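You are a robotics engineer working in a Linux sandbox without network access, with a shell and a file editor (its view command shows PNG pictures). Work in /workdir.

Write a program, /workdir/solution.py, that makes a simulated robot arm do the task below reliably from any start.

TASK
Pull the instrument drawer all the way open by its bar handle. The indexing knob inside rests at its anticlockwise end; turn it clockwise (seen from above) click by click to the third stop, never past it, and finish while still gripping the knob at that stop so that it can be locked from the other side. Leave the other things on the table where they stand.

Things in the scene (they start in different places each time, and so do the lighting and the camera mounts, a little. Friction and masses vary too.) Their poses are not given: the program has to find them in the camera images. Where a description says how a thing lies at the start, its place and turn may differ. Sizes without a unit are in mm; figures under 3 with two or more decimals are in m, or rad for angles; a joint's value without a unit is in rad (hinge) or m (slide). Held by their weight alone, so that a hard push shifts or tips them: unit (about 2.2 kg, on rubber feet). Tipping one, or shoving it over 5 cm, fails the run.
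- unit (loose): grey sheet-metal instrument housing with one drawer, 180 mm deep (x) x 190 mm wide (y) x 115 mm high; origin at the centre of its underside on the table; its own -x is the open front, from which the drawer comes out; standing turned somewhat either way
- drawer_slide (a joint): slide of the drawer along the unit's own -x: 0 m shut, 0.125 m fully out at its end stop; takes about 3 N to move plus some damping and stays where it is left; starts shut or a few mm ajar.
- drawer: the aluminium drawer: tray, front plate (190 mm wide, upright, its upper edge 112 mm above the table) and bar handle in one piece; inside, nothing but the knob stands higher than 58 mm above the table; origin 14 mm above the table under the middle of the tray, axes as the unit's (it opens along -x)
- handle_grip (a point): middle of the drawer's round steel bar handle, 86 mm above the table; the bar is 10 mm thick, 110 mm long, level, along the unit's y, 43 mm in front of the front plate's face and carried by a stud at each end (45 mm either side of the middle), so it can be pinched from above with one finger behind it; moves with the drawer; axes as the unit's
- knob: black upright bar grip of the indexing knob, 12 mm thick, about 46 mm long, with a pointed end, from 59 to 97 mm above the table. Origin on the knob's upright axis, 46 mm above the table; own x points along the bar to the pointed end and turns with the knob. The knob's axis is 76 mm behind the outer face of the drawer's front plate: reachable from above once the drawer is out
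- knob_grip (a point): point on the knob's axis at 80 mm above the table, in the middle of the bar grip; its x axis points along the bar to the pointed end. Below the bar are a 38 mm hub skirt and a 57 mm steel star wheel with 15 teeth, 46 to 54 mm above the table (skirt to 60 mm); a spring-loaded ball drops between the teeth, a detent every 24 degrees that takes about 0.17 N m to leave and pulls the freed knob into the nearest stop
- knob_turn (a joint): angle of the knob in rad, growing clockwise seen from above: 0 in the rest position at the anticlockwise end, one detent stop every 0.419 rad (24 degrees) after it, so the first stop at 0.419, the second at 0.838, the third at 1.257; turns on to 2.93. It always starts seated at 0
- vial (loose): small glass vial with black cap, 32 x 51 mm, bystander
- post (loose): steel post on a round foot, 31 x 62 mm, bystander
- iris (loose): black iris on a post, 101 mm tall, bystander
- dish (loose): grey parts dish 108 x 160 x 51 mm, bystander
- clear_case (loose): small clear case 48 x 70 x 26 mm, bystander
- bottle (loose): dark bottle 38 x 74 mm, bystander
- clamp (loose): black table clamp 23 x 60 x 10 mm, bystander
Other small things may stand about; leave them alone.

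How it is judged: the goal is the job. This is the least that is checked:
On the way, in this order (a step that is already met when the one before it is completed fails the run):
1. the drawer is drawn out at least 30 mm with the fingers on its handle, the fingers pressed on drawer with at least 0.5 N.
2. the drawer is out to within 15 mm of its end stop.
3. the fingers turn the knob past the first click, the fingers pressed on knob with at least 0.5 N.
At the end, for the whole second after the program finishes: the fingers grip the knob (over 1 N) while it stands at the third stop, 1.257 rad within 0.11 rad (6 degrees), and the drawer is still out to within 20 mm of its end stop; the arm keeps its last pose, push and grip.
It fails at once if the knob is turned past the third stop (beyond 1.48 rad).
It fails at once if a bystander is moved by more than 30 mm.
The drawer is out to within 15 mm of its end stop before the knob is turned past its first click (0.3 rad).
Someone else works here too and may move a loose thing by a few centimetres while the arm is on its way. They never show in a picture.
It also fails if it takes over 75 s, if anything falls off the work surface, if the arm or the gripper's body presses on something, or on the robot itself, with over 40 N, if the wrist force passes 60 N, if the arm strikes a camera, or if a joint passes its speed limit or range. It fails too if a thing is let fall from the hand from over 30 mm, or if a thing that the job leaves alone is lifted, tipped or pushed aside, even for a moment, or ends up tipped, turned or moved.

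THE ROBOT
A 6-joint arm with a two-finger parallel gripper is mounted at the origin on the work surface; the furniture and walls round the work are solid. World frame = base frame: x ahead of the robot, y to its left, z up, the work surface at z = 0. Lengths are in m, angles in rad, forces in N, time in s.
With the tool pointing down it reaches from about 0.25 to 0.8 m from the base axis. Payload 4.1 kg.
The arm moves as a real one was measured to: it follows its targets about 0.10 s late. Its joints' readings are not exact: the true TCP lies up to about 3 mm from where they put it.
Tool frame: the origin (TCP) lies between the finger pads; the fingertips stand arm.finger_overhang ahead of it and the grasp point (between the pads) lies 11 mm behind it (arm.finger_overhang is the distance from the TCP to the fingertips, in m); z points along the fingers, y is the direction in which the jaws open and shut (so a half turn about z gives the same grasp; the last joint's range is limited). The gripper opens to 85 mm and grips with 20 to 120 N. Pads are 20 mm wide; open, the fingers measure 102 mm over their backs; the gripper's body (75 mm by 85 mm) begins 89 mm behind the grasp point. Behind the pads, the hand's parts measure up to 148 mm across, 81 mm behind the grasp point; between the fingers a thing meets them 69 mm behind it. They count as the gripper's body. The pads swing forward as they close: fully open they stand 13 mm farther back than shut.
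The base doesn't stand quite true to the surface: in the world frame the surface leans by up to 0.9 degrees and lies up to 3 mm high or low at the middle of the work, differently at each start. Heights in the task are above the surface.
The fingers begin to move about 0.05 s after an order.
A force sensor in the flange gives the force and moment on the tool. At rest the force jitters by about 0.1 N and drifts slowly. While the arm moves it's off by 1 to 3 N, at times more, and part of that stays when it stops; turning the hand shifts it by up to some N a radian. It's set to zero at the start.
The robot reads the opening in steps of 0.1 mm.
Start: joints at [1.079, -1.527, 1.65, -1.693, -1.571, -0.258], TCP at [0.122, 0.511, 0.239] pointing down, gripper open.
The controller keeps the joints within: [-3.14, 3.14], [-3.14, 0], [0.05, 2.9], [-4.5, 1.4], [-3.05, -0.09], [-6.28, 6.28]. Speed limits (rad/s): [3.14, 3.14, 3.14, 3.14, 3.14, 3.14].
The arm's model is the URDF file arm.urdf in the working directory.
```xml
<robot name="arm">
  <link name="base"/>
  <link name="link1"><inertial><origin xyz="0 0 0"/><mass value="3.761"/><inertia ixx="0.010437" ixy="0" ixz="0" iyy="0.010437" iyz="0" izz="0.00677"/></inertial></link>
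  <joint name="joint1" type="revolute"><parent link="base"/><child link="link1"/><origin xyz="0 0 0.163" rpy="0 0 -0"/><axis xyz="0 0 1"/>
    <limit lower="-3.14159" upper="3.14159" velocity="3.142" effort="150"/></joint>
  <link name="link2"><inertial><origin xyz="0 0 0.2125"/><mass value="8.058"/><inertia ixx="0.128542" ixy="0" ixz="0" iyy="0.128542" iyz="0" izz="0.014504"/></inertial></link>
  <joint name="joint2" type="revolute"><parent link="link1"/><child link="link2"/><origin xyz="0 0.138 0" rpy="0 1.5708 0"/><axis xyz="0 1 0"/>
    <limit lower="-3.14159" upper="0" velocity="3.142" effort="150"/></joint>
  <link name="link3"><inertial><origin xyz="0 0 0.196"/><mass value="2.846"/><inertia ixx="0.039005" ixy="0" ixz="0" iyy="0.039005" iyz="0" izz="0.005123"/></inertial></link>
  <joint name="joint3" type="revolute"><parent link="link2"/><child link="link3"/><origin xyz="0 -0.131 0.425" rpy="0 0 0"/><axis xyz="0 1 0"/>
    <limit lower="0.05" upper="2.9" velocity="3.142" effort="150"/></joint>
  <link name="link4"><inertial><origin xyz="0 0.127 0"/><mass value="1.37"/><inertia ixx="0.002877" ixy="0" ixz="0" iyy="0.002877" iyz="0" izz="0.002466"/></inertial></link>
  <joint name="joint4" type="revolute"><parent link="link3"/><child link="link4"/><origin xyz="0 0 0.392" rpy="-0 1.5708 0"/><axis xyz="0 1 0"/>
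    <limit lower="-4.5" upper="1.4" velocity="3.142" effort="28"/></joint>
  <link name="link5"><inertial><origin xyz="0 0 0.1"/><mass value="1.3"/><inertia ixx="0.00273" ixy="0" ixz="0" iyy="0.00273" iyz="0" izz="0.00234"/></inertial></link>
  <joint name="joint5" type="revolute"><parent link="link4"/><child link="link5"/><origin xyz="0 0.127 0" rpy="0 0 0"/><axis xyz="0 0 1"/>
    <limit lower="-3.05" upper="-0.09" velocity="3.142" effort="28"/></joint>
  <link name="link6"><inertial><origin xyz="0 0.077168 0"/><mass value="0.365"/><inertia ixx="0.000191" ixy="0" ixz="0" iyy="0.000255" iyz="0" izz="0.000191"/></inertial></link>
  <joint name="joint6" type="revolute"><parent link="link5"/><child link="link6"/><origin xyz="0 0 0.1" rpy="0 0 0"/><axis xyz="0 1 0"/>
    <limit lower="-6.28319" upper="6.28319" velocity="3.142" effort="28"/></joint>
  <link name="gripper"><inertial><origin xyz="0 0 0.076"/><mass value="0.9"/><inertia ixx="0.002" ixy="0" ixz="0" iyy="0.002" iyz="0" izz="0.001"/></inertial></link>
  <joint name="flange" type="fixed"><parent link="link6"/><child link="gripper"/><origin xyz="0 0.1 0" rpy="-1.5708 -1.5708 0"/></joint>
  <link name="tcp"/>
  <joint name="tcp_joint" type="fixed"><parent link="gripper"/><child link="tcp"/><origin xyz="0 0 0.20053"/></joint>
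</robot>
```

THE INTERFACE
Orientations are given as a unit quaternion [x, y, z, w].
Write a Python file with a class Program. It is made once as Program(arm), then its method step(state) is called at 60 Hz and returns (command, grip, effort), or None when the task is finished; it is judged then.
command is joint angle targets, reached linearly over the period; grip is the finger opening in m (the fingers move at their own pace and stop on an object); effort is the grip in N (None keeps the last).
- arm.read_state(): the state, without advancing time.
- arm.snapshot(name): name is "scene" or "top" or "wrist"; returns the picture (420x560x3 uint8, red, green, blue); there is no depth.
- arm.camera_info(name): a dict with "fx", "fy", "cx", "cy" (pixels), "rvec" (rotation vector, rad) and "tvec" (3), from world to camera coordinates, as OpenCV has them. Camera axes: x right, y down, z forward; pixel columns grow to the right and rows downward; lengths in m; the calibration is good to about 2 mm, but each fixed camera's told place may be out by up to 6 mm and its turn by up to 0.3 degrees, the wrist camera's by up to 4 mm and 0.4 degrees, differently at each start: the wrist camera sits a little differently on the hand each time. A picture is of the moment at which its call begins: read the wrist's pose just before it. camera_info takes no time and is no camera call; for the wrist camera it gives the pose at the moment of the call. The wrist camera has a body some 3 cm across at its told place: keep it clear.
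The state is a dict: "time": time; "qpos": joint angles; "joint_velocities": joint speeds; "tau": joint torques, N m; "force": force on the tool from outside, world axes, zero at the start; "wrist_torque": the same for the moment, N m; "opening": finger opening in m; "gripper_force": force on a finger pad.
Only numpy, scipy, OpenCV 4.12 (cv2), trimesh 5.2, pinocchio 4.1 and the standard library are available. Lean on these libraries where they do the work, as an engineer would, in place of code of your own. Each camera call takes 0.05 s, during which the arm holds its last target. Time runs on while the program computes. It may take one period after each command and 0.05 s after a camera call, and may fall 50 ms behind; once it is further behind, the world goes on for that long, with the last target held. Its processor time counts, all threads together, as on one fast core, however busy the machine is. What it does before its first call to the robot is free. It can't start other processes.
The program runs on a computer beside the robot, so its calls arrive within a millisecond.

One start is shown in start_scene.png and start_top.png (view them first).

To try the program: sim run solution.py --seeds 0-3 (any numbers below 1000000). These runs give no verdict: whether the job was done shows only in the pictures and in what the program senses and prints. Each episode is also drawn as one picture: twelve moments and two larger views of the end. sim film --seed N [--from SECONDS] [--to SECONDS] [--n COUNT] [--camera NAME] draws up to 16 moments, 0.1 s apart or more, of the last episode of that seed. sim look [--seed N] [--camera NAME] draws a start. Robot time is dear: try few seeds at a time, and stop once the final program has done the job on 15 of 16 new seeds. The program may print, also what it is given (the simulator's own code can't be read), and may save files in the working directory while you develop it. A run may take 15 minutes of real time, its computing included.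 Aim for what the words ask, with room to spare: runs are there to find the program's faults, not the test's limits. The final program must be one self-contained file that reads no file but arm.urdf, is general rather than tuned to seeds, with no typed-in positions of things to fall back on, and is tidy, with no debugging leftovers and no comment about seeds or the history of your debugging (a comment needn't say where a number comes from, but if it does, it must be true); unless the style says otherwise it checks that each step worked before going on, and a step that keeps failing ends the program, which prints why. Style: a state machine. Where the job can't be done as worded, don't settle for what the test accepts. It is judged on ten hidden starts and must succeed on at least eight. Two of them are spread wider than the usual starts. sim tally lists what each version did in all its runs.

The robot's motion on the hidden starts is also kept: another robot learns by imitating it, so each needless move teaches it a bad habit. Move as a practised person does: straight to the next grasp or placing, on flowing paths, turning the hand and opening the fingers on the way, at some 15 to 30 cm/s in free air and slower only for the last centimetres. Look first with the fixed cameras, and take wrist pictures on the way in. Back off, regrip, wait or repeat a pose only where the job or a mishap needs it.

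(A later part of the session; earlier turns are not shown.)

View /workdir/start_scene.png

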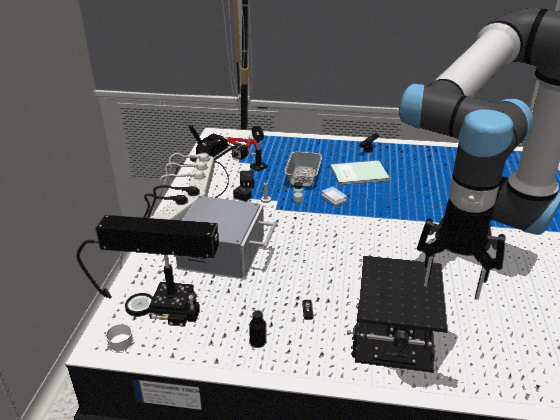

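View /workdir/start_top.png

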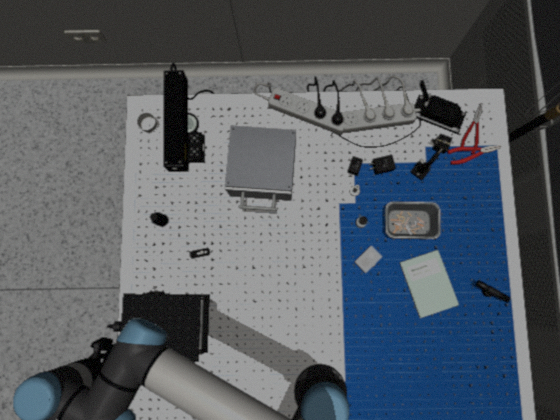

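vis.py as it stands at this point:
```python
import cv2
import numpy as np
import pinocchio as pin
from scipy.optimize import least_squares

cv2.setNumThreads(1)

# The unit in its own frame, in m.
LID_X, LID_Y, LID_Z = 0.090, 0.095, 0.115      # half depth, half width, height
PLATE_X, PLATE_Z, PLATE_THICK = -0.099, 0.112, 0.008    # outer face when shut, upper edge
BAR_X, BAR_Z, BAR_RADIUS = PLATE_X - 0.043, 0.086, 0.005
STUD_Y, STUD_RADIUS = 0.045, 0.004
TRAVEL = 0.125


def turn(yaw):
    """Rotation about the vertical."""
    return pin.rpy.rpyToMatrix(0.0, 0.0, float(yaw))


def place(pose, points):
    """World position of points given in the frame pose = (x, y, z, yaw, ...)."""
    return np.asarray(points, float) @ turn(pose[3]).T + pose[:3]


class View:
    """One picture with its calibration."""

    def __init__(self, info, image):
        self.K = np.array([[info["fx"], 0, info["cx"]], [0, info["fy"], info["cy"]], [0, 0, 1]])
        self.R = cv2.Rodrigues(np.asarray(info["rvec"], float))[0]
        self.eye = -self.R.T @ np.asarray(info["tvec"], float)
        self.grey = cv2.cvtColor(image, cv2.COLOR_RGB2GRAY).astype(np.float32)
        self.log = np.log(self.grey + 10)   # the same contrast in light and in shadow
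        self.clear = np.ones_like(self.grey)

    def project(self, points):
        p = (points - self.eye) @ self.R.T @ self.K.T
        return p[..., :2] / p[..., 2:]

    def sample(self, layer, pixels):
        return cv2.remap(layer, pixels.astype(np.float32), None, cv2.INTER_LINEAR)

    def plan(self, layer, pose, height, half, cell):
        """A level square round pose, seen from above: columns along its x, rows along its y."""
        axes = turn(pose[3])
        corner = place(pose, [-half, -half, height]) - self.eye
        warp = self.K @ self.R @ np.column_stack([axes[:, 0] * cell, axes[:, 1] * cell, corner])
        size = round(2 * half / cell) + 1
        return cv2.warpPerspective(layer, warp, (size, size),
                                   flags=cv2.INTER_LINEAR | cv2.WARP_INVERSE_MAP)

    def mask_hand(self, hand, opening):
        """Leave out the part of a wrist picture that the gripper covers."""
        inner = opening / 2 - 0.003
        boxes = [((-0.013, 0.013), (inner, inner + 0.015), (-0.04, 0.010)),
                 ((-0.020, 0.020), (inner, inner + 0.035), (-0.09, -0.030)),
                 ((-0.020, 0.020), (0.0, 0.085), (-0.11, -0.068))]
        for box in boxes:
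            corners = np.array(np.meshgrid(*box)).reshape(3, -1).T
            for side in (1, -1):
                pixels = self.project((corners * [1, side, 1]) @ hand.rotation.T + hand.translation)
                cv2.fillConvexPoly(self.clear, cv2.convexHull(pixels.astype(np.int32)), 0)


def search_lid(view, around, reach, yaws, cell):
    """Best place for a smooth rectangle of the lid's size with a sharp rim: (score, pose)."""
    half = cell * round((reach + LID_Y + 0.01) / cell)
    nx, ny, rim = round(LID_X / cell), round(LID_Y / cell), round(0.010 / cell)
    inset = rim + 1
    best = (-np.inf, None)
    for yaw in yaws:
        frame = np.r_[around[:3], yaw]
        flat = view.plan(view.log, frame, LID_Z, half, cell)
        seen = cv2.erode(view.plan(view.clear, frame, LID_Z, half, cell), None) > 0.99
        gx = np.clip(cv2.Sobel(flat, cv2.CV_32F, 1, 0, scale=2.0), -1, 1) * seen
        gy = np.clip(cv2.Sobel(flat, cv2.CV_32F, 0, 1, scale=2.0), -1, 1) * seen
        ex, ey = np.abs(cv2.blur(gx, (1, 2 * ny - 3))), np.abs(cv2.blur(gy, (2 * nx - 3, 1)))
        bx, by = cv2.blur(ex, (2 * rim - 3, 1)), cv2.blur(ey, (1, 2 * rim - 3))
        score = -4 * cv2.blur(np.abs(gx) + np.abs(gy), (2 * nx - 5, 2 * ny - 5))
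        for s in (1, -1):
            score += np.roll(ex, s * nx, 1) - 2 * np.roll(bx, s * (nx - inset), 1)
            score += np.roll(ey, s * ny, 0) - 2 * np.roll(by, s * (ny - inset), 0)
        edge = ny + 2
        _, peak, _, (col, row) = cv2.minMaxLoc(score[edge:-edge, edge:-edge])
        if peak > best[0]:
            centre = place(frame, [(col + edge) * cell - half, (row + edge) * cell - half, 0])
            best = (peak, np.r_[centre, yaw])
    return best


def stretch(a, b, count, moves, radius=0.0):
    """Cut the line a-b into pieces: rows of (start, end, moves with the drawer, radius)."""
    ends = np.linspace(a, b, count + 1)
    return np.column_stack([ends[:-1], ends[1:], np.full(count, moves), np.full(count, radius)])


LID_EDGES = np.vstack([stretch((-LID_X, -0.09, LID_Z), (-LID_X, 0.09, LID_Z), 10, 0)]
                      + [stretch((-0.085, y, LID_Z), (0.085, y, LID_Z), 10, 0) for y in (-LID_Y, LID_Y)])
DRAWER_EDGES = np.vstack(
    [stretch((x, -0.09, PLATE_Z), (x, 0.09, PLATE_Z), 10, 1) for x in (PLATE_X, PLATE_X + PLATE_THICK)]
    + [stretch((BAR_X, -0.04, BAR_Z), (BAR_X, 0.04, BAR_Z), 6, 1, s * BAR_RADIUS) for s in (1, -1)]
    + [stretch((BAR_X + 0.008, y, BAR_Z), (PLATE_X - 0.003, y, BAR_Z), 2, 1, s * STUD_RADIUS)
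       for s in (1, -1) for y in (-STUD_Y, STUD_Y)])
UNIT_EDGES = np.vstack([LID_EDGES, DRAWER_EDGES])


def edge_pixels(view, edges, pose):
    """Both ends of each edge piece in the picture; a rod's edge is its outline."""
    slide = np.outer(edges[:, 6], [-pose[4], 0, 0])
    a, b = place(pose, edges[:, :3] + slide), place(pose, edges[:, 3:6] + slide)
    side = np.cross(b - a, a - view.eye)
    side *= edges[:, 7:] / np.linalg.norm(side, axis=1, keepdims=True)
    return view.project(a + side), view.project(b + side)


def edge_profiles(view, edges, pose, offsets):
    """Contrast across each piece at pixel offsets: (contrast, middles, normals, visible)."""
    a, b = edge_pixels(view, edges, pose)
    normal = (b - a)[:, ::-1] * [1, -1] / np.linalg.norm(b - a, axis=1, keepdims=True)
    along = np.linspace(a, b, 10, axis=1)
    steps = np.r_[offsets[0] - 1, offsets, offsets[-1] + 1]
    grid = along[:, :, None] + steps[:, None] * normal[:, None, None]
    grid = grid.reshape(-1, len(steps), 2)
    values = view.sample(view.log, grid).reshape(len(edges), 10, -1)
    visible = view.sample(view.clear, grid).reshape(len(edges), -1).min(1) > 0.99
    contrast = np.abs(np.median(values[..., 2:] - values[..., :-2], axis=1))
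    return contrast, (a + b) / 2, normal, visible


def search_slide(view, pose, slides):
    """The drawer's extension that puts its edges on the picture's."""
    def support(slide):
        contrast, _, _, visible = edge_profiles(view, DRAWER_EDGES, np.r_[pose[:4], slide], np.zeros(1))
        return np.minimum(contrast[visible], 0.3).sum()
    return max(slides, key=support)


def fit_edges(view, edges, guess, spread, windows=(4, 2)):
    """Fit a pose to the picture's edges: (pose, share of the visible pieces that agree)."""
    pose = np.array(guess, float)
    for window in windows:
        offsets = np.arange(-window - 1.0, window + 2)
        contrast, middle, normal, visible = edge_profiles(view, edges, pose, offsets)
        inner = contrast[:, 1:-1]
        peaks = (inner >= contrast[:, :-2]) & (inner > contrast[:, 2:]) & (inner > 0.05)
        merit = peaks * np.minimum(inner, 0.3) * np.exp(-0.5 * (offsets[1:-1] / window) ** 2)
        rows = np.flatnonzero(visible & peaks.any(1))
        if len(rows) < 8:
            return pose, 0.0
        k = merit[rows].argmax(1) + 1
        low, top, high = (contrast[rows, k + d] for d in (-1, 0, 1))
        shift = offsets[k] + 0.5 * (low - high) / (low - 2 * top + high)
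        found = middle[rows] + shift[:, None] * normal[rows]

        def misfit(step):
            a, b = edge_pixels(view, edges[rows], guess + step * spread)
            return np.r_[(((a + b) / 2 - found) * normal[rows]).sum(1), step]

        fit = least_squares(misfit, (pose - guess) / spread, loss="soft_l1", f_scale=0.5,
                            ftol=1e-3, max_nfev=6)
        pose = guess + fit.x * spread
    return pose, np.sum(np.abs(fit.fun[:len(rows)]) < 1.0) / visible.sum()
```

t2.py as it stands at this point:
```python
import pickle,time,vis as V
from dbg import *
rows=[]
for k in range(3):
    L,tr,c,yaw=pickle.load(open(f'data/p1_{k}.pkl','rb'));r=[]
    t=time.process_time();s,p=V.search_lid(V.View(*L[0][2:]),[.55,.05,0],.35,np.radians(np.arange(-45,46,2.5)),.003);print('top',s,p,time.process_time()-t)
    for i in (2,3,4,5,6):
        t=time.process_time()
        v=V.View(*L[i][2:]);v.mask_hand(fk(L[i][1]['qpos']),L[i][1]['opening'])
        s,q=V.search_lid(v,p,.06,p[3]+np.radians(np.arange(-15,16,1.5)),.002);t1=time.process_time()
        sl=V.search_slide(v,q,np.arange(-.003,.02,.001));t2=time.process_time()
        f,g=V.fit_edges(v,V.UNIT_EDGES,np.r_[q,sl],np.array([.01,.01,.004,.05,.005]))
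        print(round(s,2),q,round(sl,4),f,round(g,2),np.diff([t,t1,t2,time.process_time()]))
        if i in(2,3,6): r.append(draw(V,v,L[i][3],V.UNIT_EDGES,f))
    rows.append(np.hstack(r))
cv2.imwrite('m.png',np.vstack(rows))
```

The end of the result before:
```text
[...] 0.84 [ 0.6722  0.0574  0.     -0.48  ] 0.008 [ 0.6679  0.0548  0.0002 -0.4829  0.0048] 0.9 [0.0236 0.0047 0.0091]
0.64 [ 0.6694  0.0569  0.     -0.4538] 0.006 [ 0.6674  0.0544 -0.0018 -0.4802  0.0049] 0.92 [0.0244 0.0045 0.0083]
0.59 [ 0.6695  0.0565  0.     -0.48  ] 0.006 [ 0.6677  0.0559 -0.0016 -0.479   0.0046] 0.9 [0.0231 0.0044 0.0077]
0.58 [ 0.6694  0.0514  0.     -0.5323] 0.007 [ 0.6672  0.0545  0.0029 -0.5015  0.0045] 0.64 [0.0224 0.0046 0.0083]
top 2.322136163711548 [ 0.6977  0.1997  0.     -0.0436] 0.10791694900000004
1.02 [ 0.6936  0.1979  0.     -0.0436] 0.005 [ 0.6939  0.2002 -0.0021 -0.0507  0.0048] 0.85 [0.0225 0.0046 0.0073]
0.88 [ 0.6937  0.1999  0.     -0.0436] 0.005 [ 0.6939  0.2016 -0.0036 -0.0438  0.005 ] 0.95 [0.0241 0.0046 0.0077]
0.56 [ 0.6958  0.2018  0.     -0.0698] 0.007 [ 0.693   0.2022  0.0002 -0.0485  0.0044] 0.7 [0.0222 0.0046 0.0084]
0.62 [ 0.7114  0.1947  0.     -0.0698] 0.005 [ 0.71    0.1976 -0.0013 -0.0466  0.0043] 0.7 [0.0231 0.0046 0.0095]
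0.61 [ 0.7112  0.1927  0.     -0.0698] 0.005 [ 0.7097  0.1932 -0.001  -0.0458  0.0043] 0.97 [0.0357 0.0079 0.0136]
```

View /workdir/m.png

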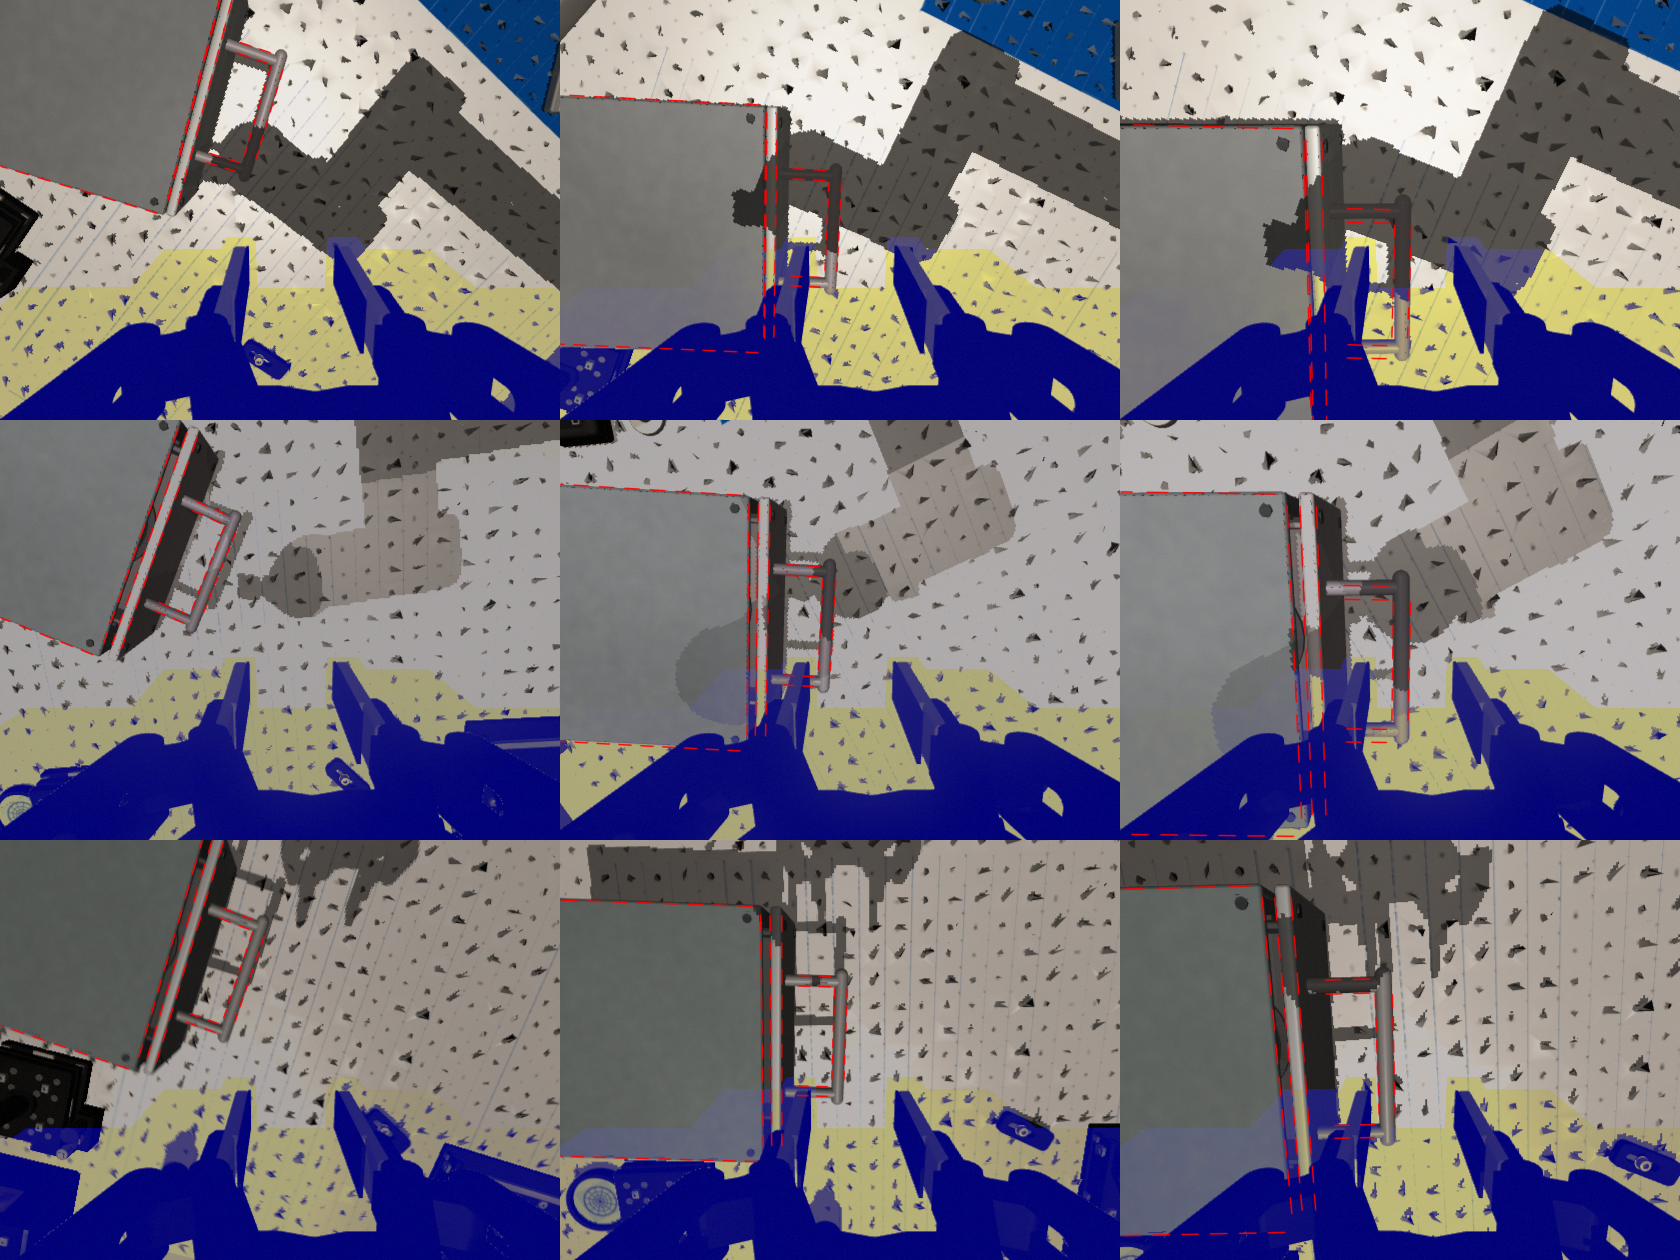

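```bash
cd /workdir; python3 - <<'E'
s=open('vis.py').read()
a=s.index('    def mask_hand');b=s.index('def search_lid')
s=s[:a]+'''    def outline(self, hand, box):
        """Mask of a box fixed to the hand, and of its mirror image on the other jaw."""
        mask = np.zeros(self.grey.shape, np.uint8)
        corners = np.array(np.meshgrid(*box)).reshape(3, -1).T
        for side in (1, -1):
            pixels = self.project((corners * [1, side, 1]) @ hand.rotation.T + hand.translation)
            cv2.fillConvexPoly(mask, cv2.convexHull(pixels.astype(np.int32)), 1)
        return mask

    def mask_hand(self, hand, opening):
        """Leave out the fingers and the black linkage behind them."""
        inner = opening / 2 - 0.002
        fingers = self.outline(hand, ((-0.013, 0.013), (inner, inner + 0.013), (-0.05, 0.010)))
        linkage = self.outline(hand, ((-0.02, 0.02), (0.0, 0.085), (-0.11, -0.03))) * (self.grey < 22)
        self.clear[(fingers | cv2.dilate(linkage, None, iterations=2)) > 0] = 0


'''+s[b:]
a=s.index('def search_slide');b=s.index('def fit_edges')
s=s[:a]+'''def search_edges(view, edges, guess, steps, window=22):
    """The pose on a grid of small steps from the guess that puts the most edges on the picture's."""
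    contrast, middle, normal, visible = edge_profiles(view, edges, guess, np.arange(-window, window + 1.0))
    support = np.sqrt(np.minimum(contrast, 0.5)).astype(np.float32)
    shift = np.full(len(edges), window + 0.5, np.float32)
    for nudge, values in zip(1e-4 * np.eye(len(guess)), steps):
        a, b = edge_pixels(view, edges, guess + nudge)
        rate = (((a + b) / 2 - middle) * normal).sum(1) / 1e-4
        shift = shift[..., None, :] + np.outer(values, rate).astype(np.float32)
    index = np.clip(shift.astype(np.int32), 0, 2 * window) + np.arange(len(edges)) * (2 * window + 1)
    score = support.ravel()[index].sum(-1)
    best = np.unravel_index(score.argmax(), score.shape)
    return guess + [values[i] for values, i in zip(steps, best)]


'''+s[b:]
s=s.replace('''    visible = view.sample(view.clear, grid).reshape(len(edges), -1).min(1) > 0.99
    contrast = np.abs(np.median(values[..., 2:] - values[..., :-2], axis=1))
    return contrast, (a + b) / 2, normal, visible''','''    clear = view.sample(view.clear, grid).reshape(len(edges), 10, -1).min(1) > 0.99
    contrast = np.abs(np.median(values[..., 2:] - values[..., :-2], axis=1))
    return contrast * (clear[:, 2:] & clear[:, :-2]), (a + b) / 2, normal, clear.all(1)''')
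s=s.replace('windows=(4, 2)','windows=(2, 2)').replace('-0.099, 0.112, 0.008','-0.097, 0.112, 0.007')
open('vis.py','w').write(s)
s=open('t2.py').read()
s=s.replace("sl=V.search_slide(v,q,np.arange(-.003,.02,.001))","mm=np.arange(-5,5.1,1)*.001;sl=V.search_edges(v,V.UNIT_EDGES,np.r_[q,.005],[mm,mm,[0],np.radians(np.arange(-3,3.1,.75)),np.arange(-6,7,1.2)*.001])").replace("np.r_[q,sl]","sl").replace("round(sl,4)","sl")
s=s.replace("        if i in(2","""        c,_,_,vi=V.edge_profiles(v,V.UNIT_EDGES,f,np.arange(-3,3.1,.25)*1) if 0 else V.edge_profiles(v,V.UNIT_EDGES,f,np.arange(-3,3.1,1.))
        w=np.maximum(c-.6*c.max(1,keepdims=True),0)+1e-9;o=w@np.arange(-3,3.1)/w.sum(1)
        print('     ',np.array([np.median(o[a:b][vi[a:b]]) if vi[a:b].any() else np.nan for a,b in zip([0,10,20,30,40,50,56,62,64,66,68],[10,20,30,40,50,56,62,64,66,68,70])]).round(1))
        if i in(2""")
open('t2.py','w').write(s)
E
python3 t2.py
```

View /workdir/m.png

```text
top 2.5070414543151855 [0.688  0.1559 0.     0.3927] 0.20376596299999994
1.02 [0.6957 0.1634 0.     0.3927] [ 0.6917  0.1634  0.      0.3927 -0.001 ] [ 0.692   0.1623  0.0018  0.3879 -0.0007] 0.9 [0.0424 0.0151 0.0135]
      [ 0.   nan  0.1  0.3  0.  -0.1 -1.  -0.7  0.7 -0.1 -0.2]
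0.69 [0.6791 0.1825 0.     0.3927] [0.6791 0.1825 0.     0.3796 0.0002] [ 0.6787  0.1824  0.0009  0.3841 -0.0005] 0.98 [0.0368 0.0117 0.0117]
      [-0.   0.   nan -0.1  0.   0.   0.   1.   nan -0.4  nan]
0.64 [0.6802 0.1851 0.     0.3927] [ 0.6772  0.1831  0.      0.3927 -0.001 ] [ 0.678   0.1829  0.0007  0.3853 -0.0005] 0.92 [0.0357 0.0129 0.0107]
      [-0.2 -0.6  nan -0.1 -0.3  0.   0.   0.3  nan -1.4  nan]
0.58 [0.681  0.1853 0.     0.3665] [ 0.677   0.1833  0.      0.3927 -0.001 ] [ 0.6778  0.1828  0.0007  0.3852 -0.0005] 0.94 [0.0358 0.0122 0.0115]
      [-0.3 -0.4  nan  0.1 -0.5  0.1  0.   0.4  nan -1.4  nan]
0.55 [0.681  0.1853 0.     0.3665] [ 0.677   0.1833  0.      0.3927 -0.001 ] [ 0.6778  0.1828  0.0005  0.385  -0.0006] 0.94 [0.0365 0.0119 0.0127]
      [-0.1 -0.6  nan  0.1 -0.4  0.1  0.   0.4  nan -1.4  nan]
top 2.242934465408325 [ 0.656   0.0523  0.     -0.48  ] 0.1677886019999999
0.91 [ 0.6695  0.0521  0.     -0.48  ] [ 0.6685  0.0551  0.     -0.48    0.0062] [ 0.669   0.0557 -0.0005 -0.4804  0.0062] 0.94 [0.037  0.0117 0.0119]
      [ 0.5  nan -0.4  0.3 -0.3 -1.   0.   0.6  0.8  0.6  0.3]
1.0 [ 0.6687  0.0544  0.     -0.5061] [ 0.6677  0.0544  0.     -0.48    0.0062] [ 0.668   0.0545 -0.0015 -0.4776  0.0067] 1.0 [0.0375 0.013  0.0134]
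      [ 0.8  0.3 -0.2 -0.3 -0.3  0.6  0.   0.3  nan  0.9  nan]
0.83 [ 0.6687  0.0544  0.     -0.5061] [ 0.6657  0.0554  0.     -0.48    0.005 ] [ 0.6659  0.0555 -0.0008 -0.4776  0.0049] 0.97 [0.0366 0.0132 0.0106]
      [-0.9  0.2  nan  0.  -0.3  0.   0.   0.5  nan -0.6  nan]
0.75 [ 0.6686  0.0548  0.     -0.48  ] [ 0.6656  0.0558  0.     -0.48    0.005 ] [ 0.6656  0.0557  0.0003 -0.4795  0.0048] 0.89 [0.0368 0.0123 0.0111]
      [-1.1  0.   nan  0.2 -0.3  0.  -0.  -0.3  nan -0.7  nan]
0.75 [ 0.6695  0.0565  0.     -0.48  ] [ 0.6655  0.0555  0.     -0.48    0.005 ] [ 0.6657  0.0556 -0.0006 -0.4778  0.0049] 0.97 [0.0356 0.0128 0.0103]
      [-1.1  0.1  nan -0.  -0.5  0.   0.   0.5  nan -0.2  nan]
top 2.322136163711548 [ 0.6977  0.1997  0.     -0.0436] 0.17037868699999992
1.02 [ 0.6936  0.1979  0.     -0.0436] [ 0.6936  0.1999  0.     -0.0567  0.0062] [ 0.6938  0.2002 -0.0018 -0.0519  0.0064] 0.87 [0.0352 0.0103 0.0091]
      [-0.   nan -0.1  0.2 -0.4  0.5  0.2 -0.   1.1 -0.4  0.9]
1.22 [ 0.6957  0.1998  0.     -0.0436] [ 0.6937  0.2018  0.     -0.0436  0.0062] [ 0.6937  0.2017 -0.0016 -0.0474  0.0066] 0.93 [0.0362 0.0104 0.0135]
      [ 0.   0.1  0.4 -0.2 -0.1  0.4  0.2 -0.4  nan -2.   nan]
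0.53 [ 0.6938  0.2039  0.     -0.0436] [ 0.6928  0.2019  0.     -0.0436  0.0062] [ 0.693   0.2022 -0.0005 -0.0428  0.0063] 0.85 [0.0361 0.0105 0.0113]
      [ 0.   0.1  nan  0.1 -0.3  0.  -0.  -0.3  0.3 -1.9 -1. ]
0.76 [ 0.7095  0.1952  0.     -0.0436] [ 0.7095  0.1932  0.     -0.0436  0.0062] [ 0.7094  0.1931  0.0001 -0.0445  0.0059] 0.9 [0.0357 0.0113 0.0105]
      [ 0.5  0.5  nan  0.2 -0.4  0.1  0.  -0.2  nan -1.2  nan]
0.72 [ 0.7112  0.1927  0.     -0.0698] [ 0.7082  0.1927  0.     -0.0436  0.005 ] [ 0.7078  0.1924  0.0009 -0.045   0.0045] 0.92 [0.0366 0.0103 0.0114]
      [-2.1  2.4  nan  0.3 -0.3  0.   0.  -0.2  nan -0.3  nan]
```

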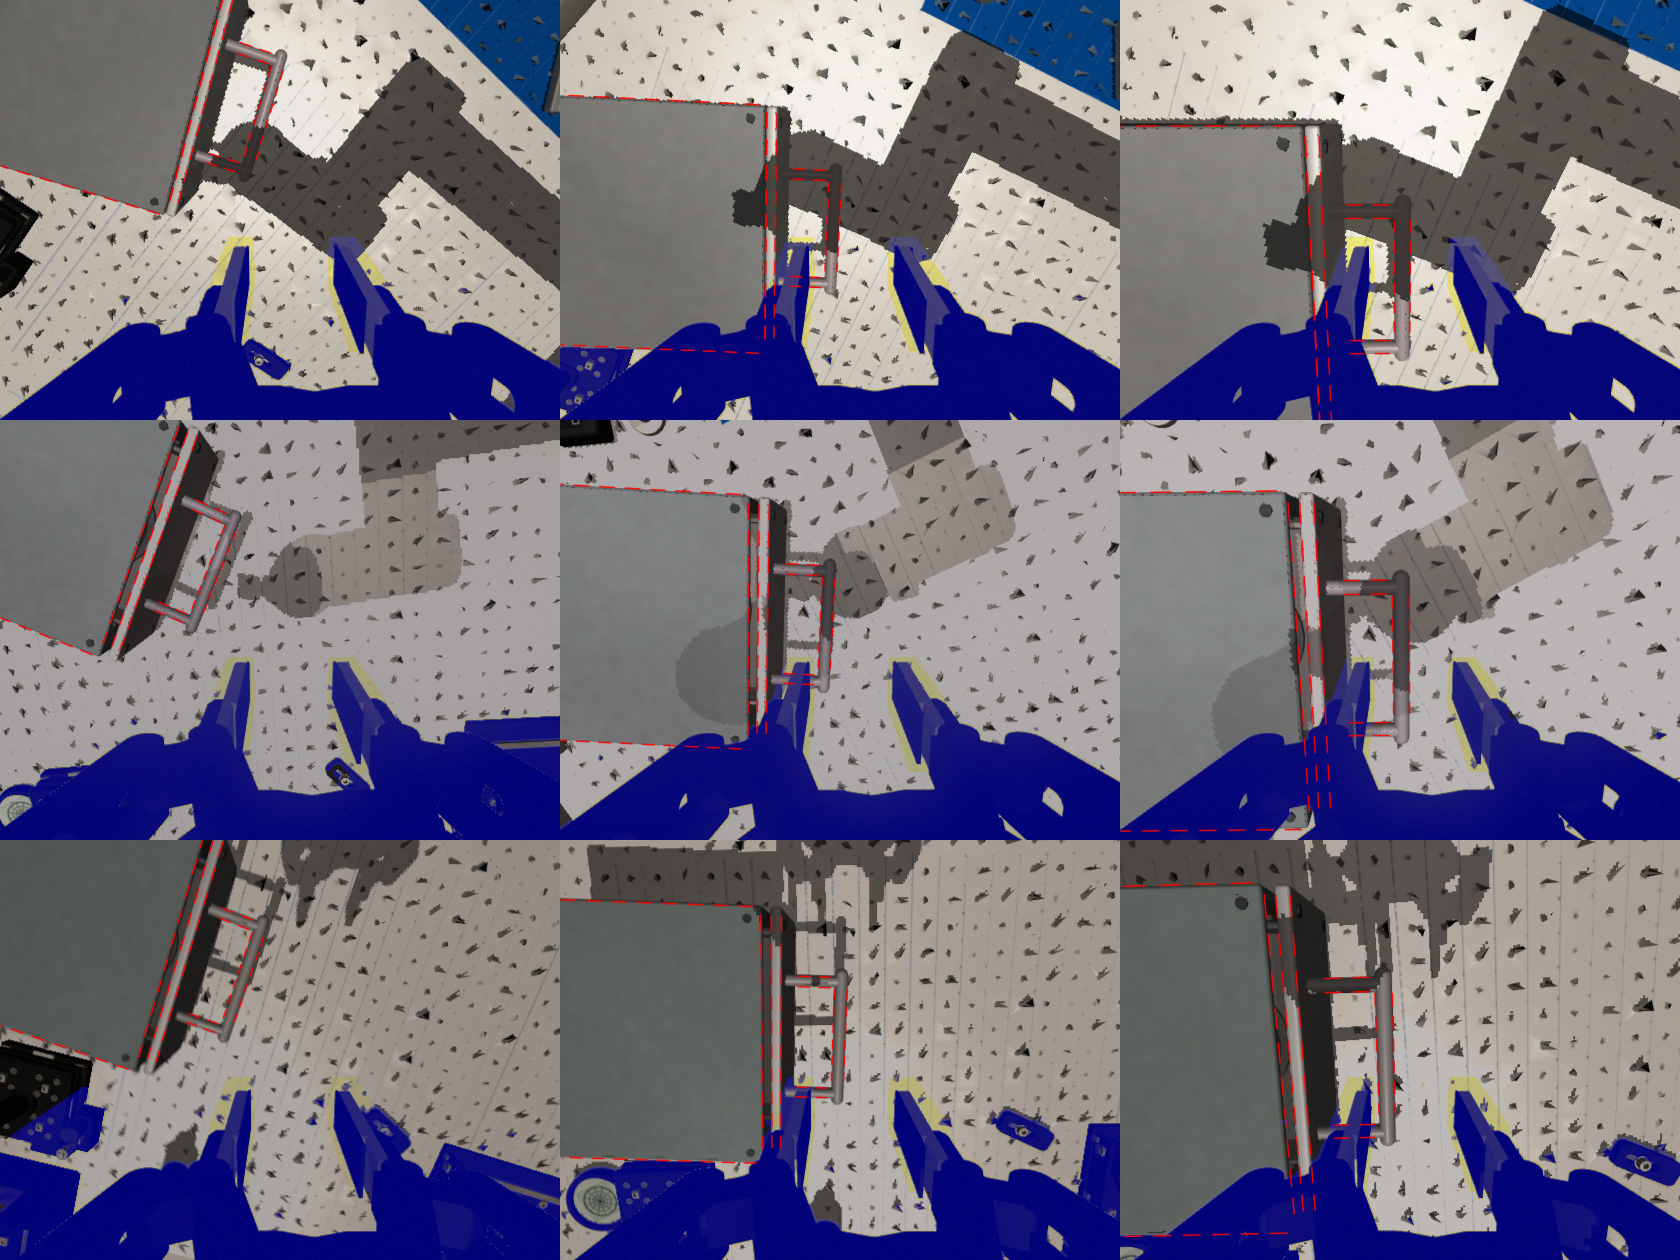

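```bash
cd /workdir; cat > ctl.py <<'E'


def locate_unit(view, last):
    """The unit's pose (x, y, z, yaw, slide) in a wrist picture, or None."""
    _, lid = search_lid(view, last, 0.06, last[3] + np.radians(np.arange(-12, 13, 2)), 0.002)
    near = np.linspace(-0.005, 0.005, 11)
    steps = [near, near, [0], np.radians(np.linspace(-3, 3, 9)), np.linspace(-0.007, 0.007, 13)]
    pose = search_edges(view, UNIT_EDGES, np.r_[lid, 0.005], steps)
    pose, share = fit_edges(view, UNIT_EDGES, pose, np.array([0.01, 0.01, 0.003, 0.05, 0.005]))
    return pose if share > 0.6 else None


class Axis:
    """One coordinate of the hand, which can be sent to a new goal at any moment without a jolt."""

    def __init__(self, value):
        self.hold(value)

    def hold(self, value):
        self.curve, self.end, self.goal, self.drift = None, 0.0, value, 0.0

    def at(self, time, order=0):
        if time < self.end:
            return float(self.curve(time, order))
        return (self.goal + self.drift * (time - self.end), self.drift, 0.0)[order]

    def go(self, now, goal, duration, drift=0.0):
        """Reach the goal after the duration, and run on from there at the speed drift."""
        start = [self.at(now, order) for order in range(3)]
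        self.curve = BPoly.from_derivatives([now, now + duration], [start, [goal, drift, 0.0]])
        self.end, self.goal, self.drift = now + duration, goal, drift


class Hand:
    """The downward-pointing gripper: its planned (x, y, z, heading) and what it senses."""

    def __init__(self, arm):
        self.arm = arm
        self.model = pin.buildModelFromUrdf("arm.urdf")
        self.data = self.model.createData()
        self.tcp = self.model.getFrameId("tcp")
        self.axes = None

    def frame(self, joints):
        pin.framesForwardKinematics(self.model, self.data, joints)
        return self.data.oMf[self.tcp].copy()

    def sense(self, state):
        self.time, self.opening = state["time"], state["opening"]
        self.squeeze, self.force = state["gripper_force"], np.array(state["force"])
        self.torque = np.array(state["wrist_torque"])
        self.placement = self.frame(np.array(state["qpos"]))
        heading = np.arctan2(self.placement.rotation[1, 0], self.placement.rotation[0, 0])
        if self.axes is None:
            self.pose = np.r_[self.placement.translation, heading]
            self.axes = [Axis(value) for value in self.pose]
            self.joints, self.give = np.array(state["qpos"]), np.zeros(4)
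            self.grip, self.effort = self.opening, HANDLE_EFFORT
        self.pose = np.r_[self.placement.translation, self.pose[3] + wrap(heading - self.pose[3])]

    def command(self, lead=0.0):
        """The order for this period: the planned pose plus what the hand has yielded."""
        pose = [axis.at(self.time + PERIOD + lead) for axis in self.axes] + self.give
        rotation = turn(pose[3]) @ np.diag([1.0, -1.0, -1.0])
        for _ in range(3):
            now = self.frame(self.joints)
            error = np.r_[pose[:3] - now.translation, pin.log3(rotation @ now.rotation.T)]
            jacobian = pin.computeFrameJacobian(self.model, self.data, self.joints, self.tcp,
                                                pin.LOCAL_WORLD_ALIGNED)
            self.joints = self.joints + np.linalg.solve(jacobian, error)
        return self.joints, self.grip, self.effort

    def go(self, which, goal, duration, drift=(0.0,) * 4):
        for i in which:
            self.axes[i].go(self.time, goal[i] - self.give[i], duration, drift[i])

    def left(self, which):
        """Time until these coordinates arrive."""
        return max(self.axes[i].end for i in which) - self.time

    def stop(self, which):
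        """Stay where the hand now is."""
        for i in which:
            self.axes[i].hold(self.pose[i] - self.give[i])

    def comply(self, force):
        """Yield to the part of a force that is more than the sensor's error."""
        size = np.linalg.norm(force)
        if size > FORCE_SLACK:
            self.give[:3] += force / size * min(COMPLIANCE * (size - FORCE_SLACK), 0.02) * PERIOD

    def wait(self, duration):
        end = self.time + duration
        while self.time < end:
            yield self.command()

    def look(self, camera):
        """Take a picture on the move. The target held meanwhile is that of the call's middle."""
        yield self.command(lead=CAMERA_TIME / 2)
        view = View(self.arm.camera_info(camera), self.arm.snapshot(camera))
        if camera == "wrist":
            view.mask_hand(self.placement, self.opening)
        self.sense(self.arm.read_state())
        return view


class Program:
    def __init__(self, arm):
        self.hand = Hand(arm)
        self.tip = arm.finger_overhang
        self.run = self.machine()

    def step(self, state):
        self.hand.sense(state)
        return next(self.run, None)

    def machine(self):
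        s = self.find_unit
        while s:
            print(f"{self.hand.time:.2f}", s.__name__)
            s = yield from s()

    def handle_pose(self):
        point = place(self.unit, [BAR_X - self.unit[4], 0, BAR_Z - GRASP_DEPTH])
        return np.r_[point, self.unit[3] - np.pi / 2]

    def find_unit(self):
        view = yield from self.hand.look("top")
        score, lid = search_lid(view, [0.55, 0, 0], 0.35, np.radians(np.arange(-45, 46, 3)), 0.003)
        self.unit = np.r_[lid, 0.0]
        print(score, self.unit)
        return self.reach_handle

    def reach_handle(self):
        hand = self.hand
        hand.grip = HANDLE_OPENING
        goal = self.handle_pose()
        duration = np.linalg.norm(goal[:2] - hand.pose[:2]) / 0.2
        hand.go(XY + HEADING, goal, duration)
        yield from hand.wait(duration - 1.0)
        hand.go(Z, [0, 0, .137], 1.15, [0, 0, -0.07])
        for pause in (0.35, 0.3, 0.27):
            yield from hand.wait(pause)
            view = yield from hand.look("wrist")
            pose = locate_unit(view, self.unit)
            print(hand.time, hand.pose, pose)
            if pose is not None:
                self.unit = pose
                goal = self.handle_pose()
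                far = np.linalg.norm(goal[:2] - hand.pose[:2])
                hand.go(XY + HEADING, goal, max(hand.left(XY), 0.3 + 5 * far))
        if far > 0.008:
            hand.go(Z, [0, 0, .13], .3)
            yield from hand.wait(hand.left(XY) - .2)
        hand.go(Z, goal, 0.7)
        yield from hand.wait(0.75)
        return self.grip_handle

    def grip_handle(self):
        hand = self.hand
        self.tare = hand.force.copy()
        hand.grip = 0.0
        end = hand.time + 0.7
        while hand.time < end:
            hand.comply(hand.force - self.tare)
            yield hand.command()
        view = yield from hand.look("wrist")
        print(hand.opening, hand.squeeze, locate_unit(view, self.unit), hand.give)
        return self.pull

    def pull(self):
        hand = self.hand
        out = -turn(self.unit[3])[:, 0]
        start = hand.pose[:3].copy()
        way = TRAVEL - self.unit[4]
        hand.go(XY, start + out * (way - 0.005), 1.2, out * 0.015)
        while True:
            f = hand.force - self.tare
            hand.comply(f - out * (f @ out))
            gone = (hand.pose[:3] - start) @ out
            if (gone > way - 0.008 and -f @ out > 9) or gone > way + 0.006:
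                break
            yield hand.command()
        print(way, gone, f, hand.give)
        hand.stop(XY)
        yield from hand.wait(.3)
        yield from hand.look("wrist")
        self.unit[4] = TRAVEL
        hand.grip = 0.036
        yield from hand.wait(.3)
        hand.go(Z, [0, 0, .15], .7)
        yield from hand.wait(.4)
        hand.go(XY, place(self.unit, [PLATE_X - TRAVEL + .076, 0, 0]), 1.0)
        for _ in range(5):
            yield from hand.wait(.2)
            yield from hand.look("wrist")
        yield from hand.look("scene")
E
cat > consts.py <<'E'
from scipy.interpolate import BPoly
PERIOD=1/60;CAMERA_TIME=.05;GRASP_DEPTH=.011;HANDLE_OPENING=.04;HANDLE_EFFORT=20.;FORCE_SLACK=2.5;COMPLIANCE=.0005
XY,Z,HEADING=[0,1],[2],[3]
def wrap(a): return (a+np.pi)%(2*np.pi)-np.pi
E
cat > logger.py <<'E'


import pickle as _pk, hashlib as _h
np.set_printoptions(precision=4, suppress=True, linewidth=170)
_P = Program
class _Arm:
    def __init__(s, a): s.a = a; s.shots = []; s.finger_overhang = a.finger_overhang; s.read_state = a.read_state; s.camera_info = a.camera_info
    def snapshot(s, n):
        st = s.a.read_state(); i = s.a.camera_info(n); im = s.a.snapshot(n); s.shots.append((n, st, i, im)); return im
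class Program(_P):
    def __init__(s, arm):
        s._a = _Arm(arm); s._tr = []; super().__init__(s._a)
    def step(s, st):
        try: r = super().step(st)
        except Exception:
            import traceback; print(traceback.format_exc()); r = None
        s._tr.append((st, r, s.hand.pose.copy(), s.hand.give.copy()))
        if r is None:
            s._a.snapshot('wrist')
            tag = _h.md5(np.round(s._a.shots[0][2]['tvec'], 5).tobytes()).hexdigest()[:4]
            _pk.dump((s._a.shots, s._tr, {k: v for k, v in s.__dict__.items() if isinstance(v, (np.ndarray, float))}), open(f'data/r_{tag}.pkl', 'wb')); print('log', tag)
        return r
E
cat vis.py consts.py ctl.py logger.py > probe2.py; sim run probe2.py --seeds 2-4
```

```text
seed 2: ran (10.3 s, 0.1 s of it while the program computed)
  peaks (forces smoothed over 0.04 s; joint_speed as a share of its limit): {'wrist_N': 9.9, 'joint_speed': 0.44}; upsets: ['unit was moved 19 mm at 2.9 s']
  printed:
    0.00 find_unit
    2.3264660835266113 [ 0.6956  0.1997  0.     -0.0524  0.    ]
    0.07 reach_handle
    2.1333 [ 0.5093  0.2398  0.2282 -1.3044] [ 0.6939  0.1999 -0.0025 -0.052   0.0065]
    2.5 [ 0.5463  0.2113  0.1839 -1.5824] [ 0.6933  0.2017 -0.0012 -0.0452  0.0064]
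    2.85 [ 0.5471  0.2083  0.1448 -1.6165] [ 0.6915  0.2023 -0.0008 -0.0416  0.0049]
    3.60 grip_handle
    0.00814 22.164678275585175 None [-0.0001 -0.      0.0001  0.    ]
    4.37 pull
    0.12012003156125017 0.12625194747244436 [ 6.5372 -0.1847 -6.4027] [-0.0001  0.0004 -0.0024  0.    ]
    log dc49
seed 3: ran (10.58 s, 0.27 s of it while the program computed)
  peaks (forces smoothed over 0.04 s; joint_speed as a share of its limit): {'wrist_N': 8.57, 'joint_speed': 0.27}; upsets: ['unit was moved 25 mm at 2.3 s']
  printed:
    0.00 find_unit
    2.3950207233428955 [0.6892 0.1563 0.     0.3665 0.    ]
    0.07 reach_handle
    2.4667 [ 0.5246  0.1378  0.2282 -1.0055] [ 0.679   0.1836  0.0008  0.3849 -0.0005]
    2.8333 [ 0.5504  0.1218  0.1839 -1.1717] [ 0.6786  0.1827  0.001   0.3833 -0.0004]
    3.1833 [ 0.5492  0.1307  0.1448 -1.1871] [ 0.6784  0.1827  0.0013  0.3827 -0.0005]
    3.93 grip_handle
    0.00803 22.201590836048126 [ 0.6782  0.1827 -0.0002  0.3835 -0.0009] [-0.0001 -0.      0.      0.    ]
    4.70 pull
    0.1254653042320404 0.13149829305894806 [ 7.3357  3.0753 -3.4017] [-0.0002  0.0003 -0.0019  0.    ]
    log 67ab
seed 4: ran (10.22 s, 0.2 s of it while the program computed)
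  peaks (forces smoothed over 0.04 s; joint_speed as a share of its limit): {'wrist_N': 7.47, 'joint_speed': 0.47}
  printed:
    0.00 find_unit
    2.2579338550567627 [ 0.6567  0.0527  0.     -0.5236  0.    ]
    0.07 reach_handle
    2.3333 [ 0.5001  0.1562  0.2282 -1.7993] [ 0.6688  0.0554 -0.0008 -0.4817  0.0063]
    2.7 [ 0.5333  0.1268  0.1839 -2.0388] [ 0.6677  0.0545 -0.0013 -0.4787  0.0066]
    3.05 [ 0.5378  0.1222  0.1448 -2.05  ] [ 0.6675  0.0561 -0.0009 -0.4757  0.0062]
    3.80 grip_handle
    0.00825 22.641950198449194 [ 0.666   0.0555 -0.0002 -0.4781  0.0049] [-0.  0.  0.  0.]
    4.57 pull
    0.11877066198183944 0.12109516082911204 [ 8.1889 -3.8525 -2.4342] [ 0.0003  0.0006 -0.0001  0.    ]
    log bdb0
seed 2 drawn, picture: /workdir/pics/film_8_2.png
seed 3 drawn, picture: /workdir/pics/film_8_3.png
seed 4 drawn, picture: /workdir/pics/film_8_4.png
3 run
```

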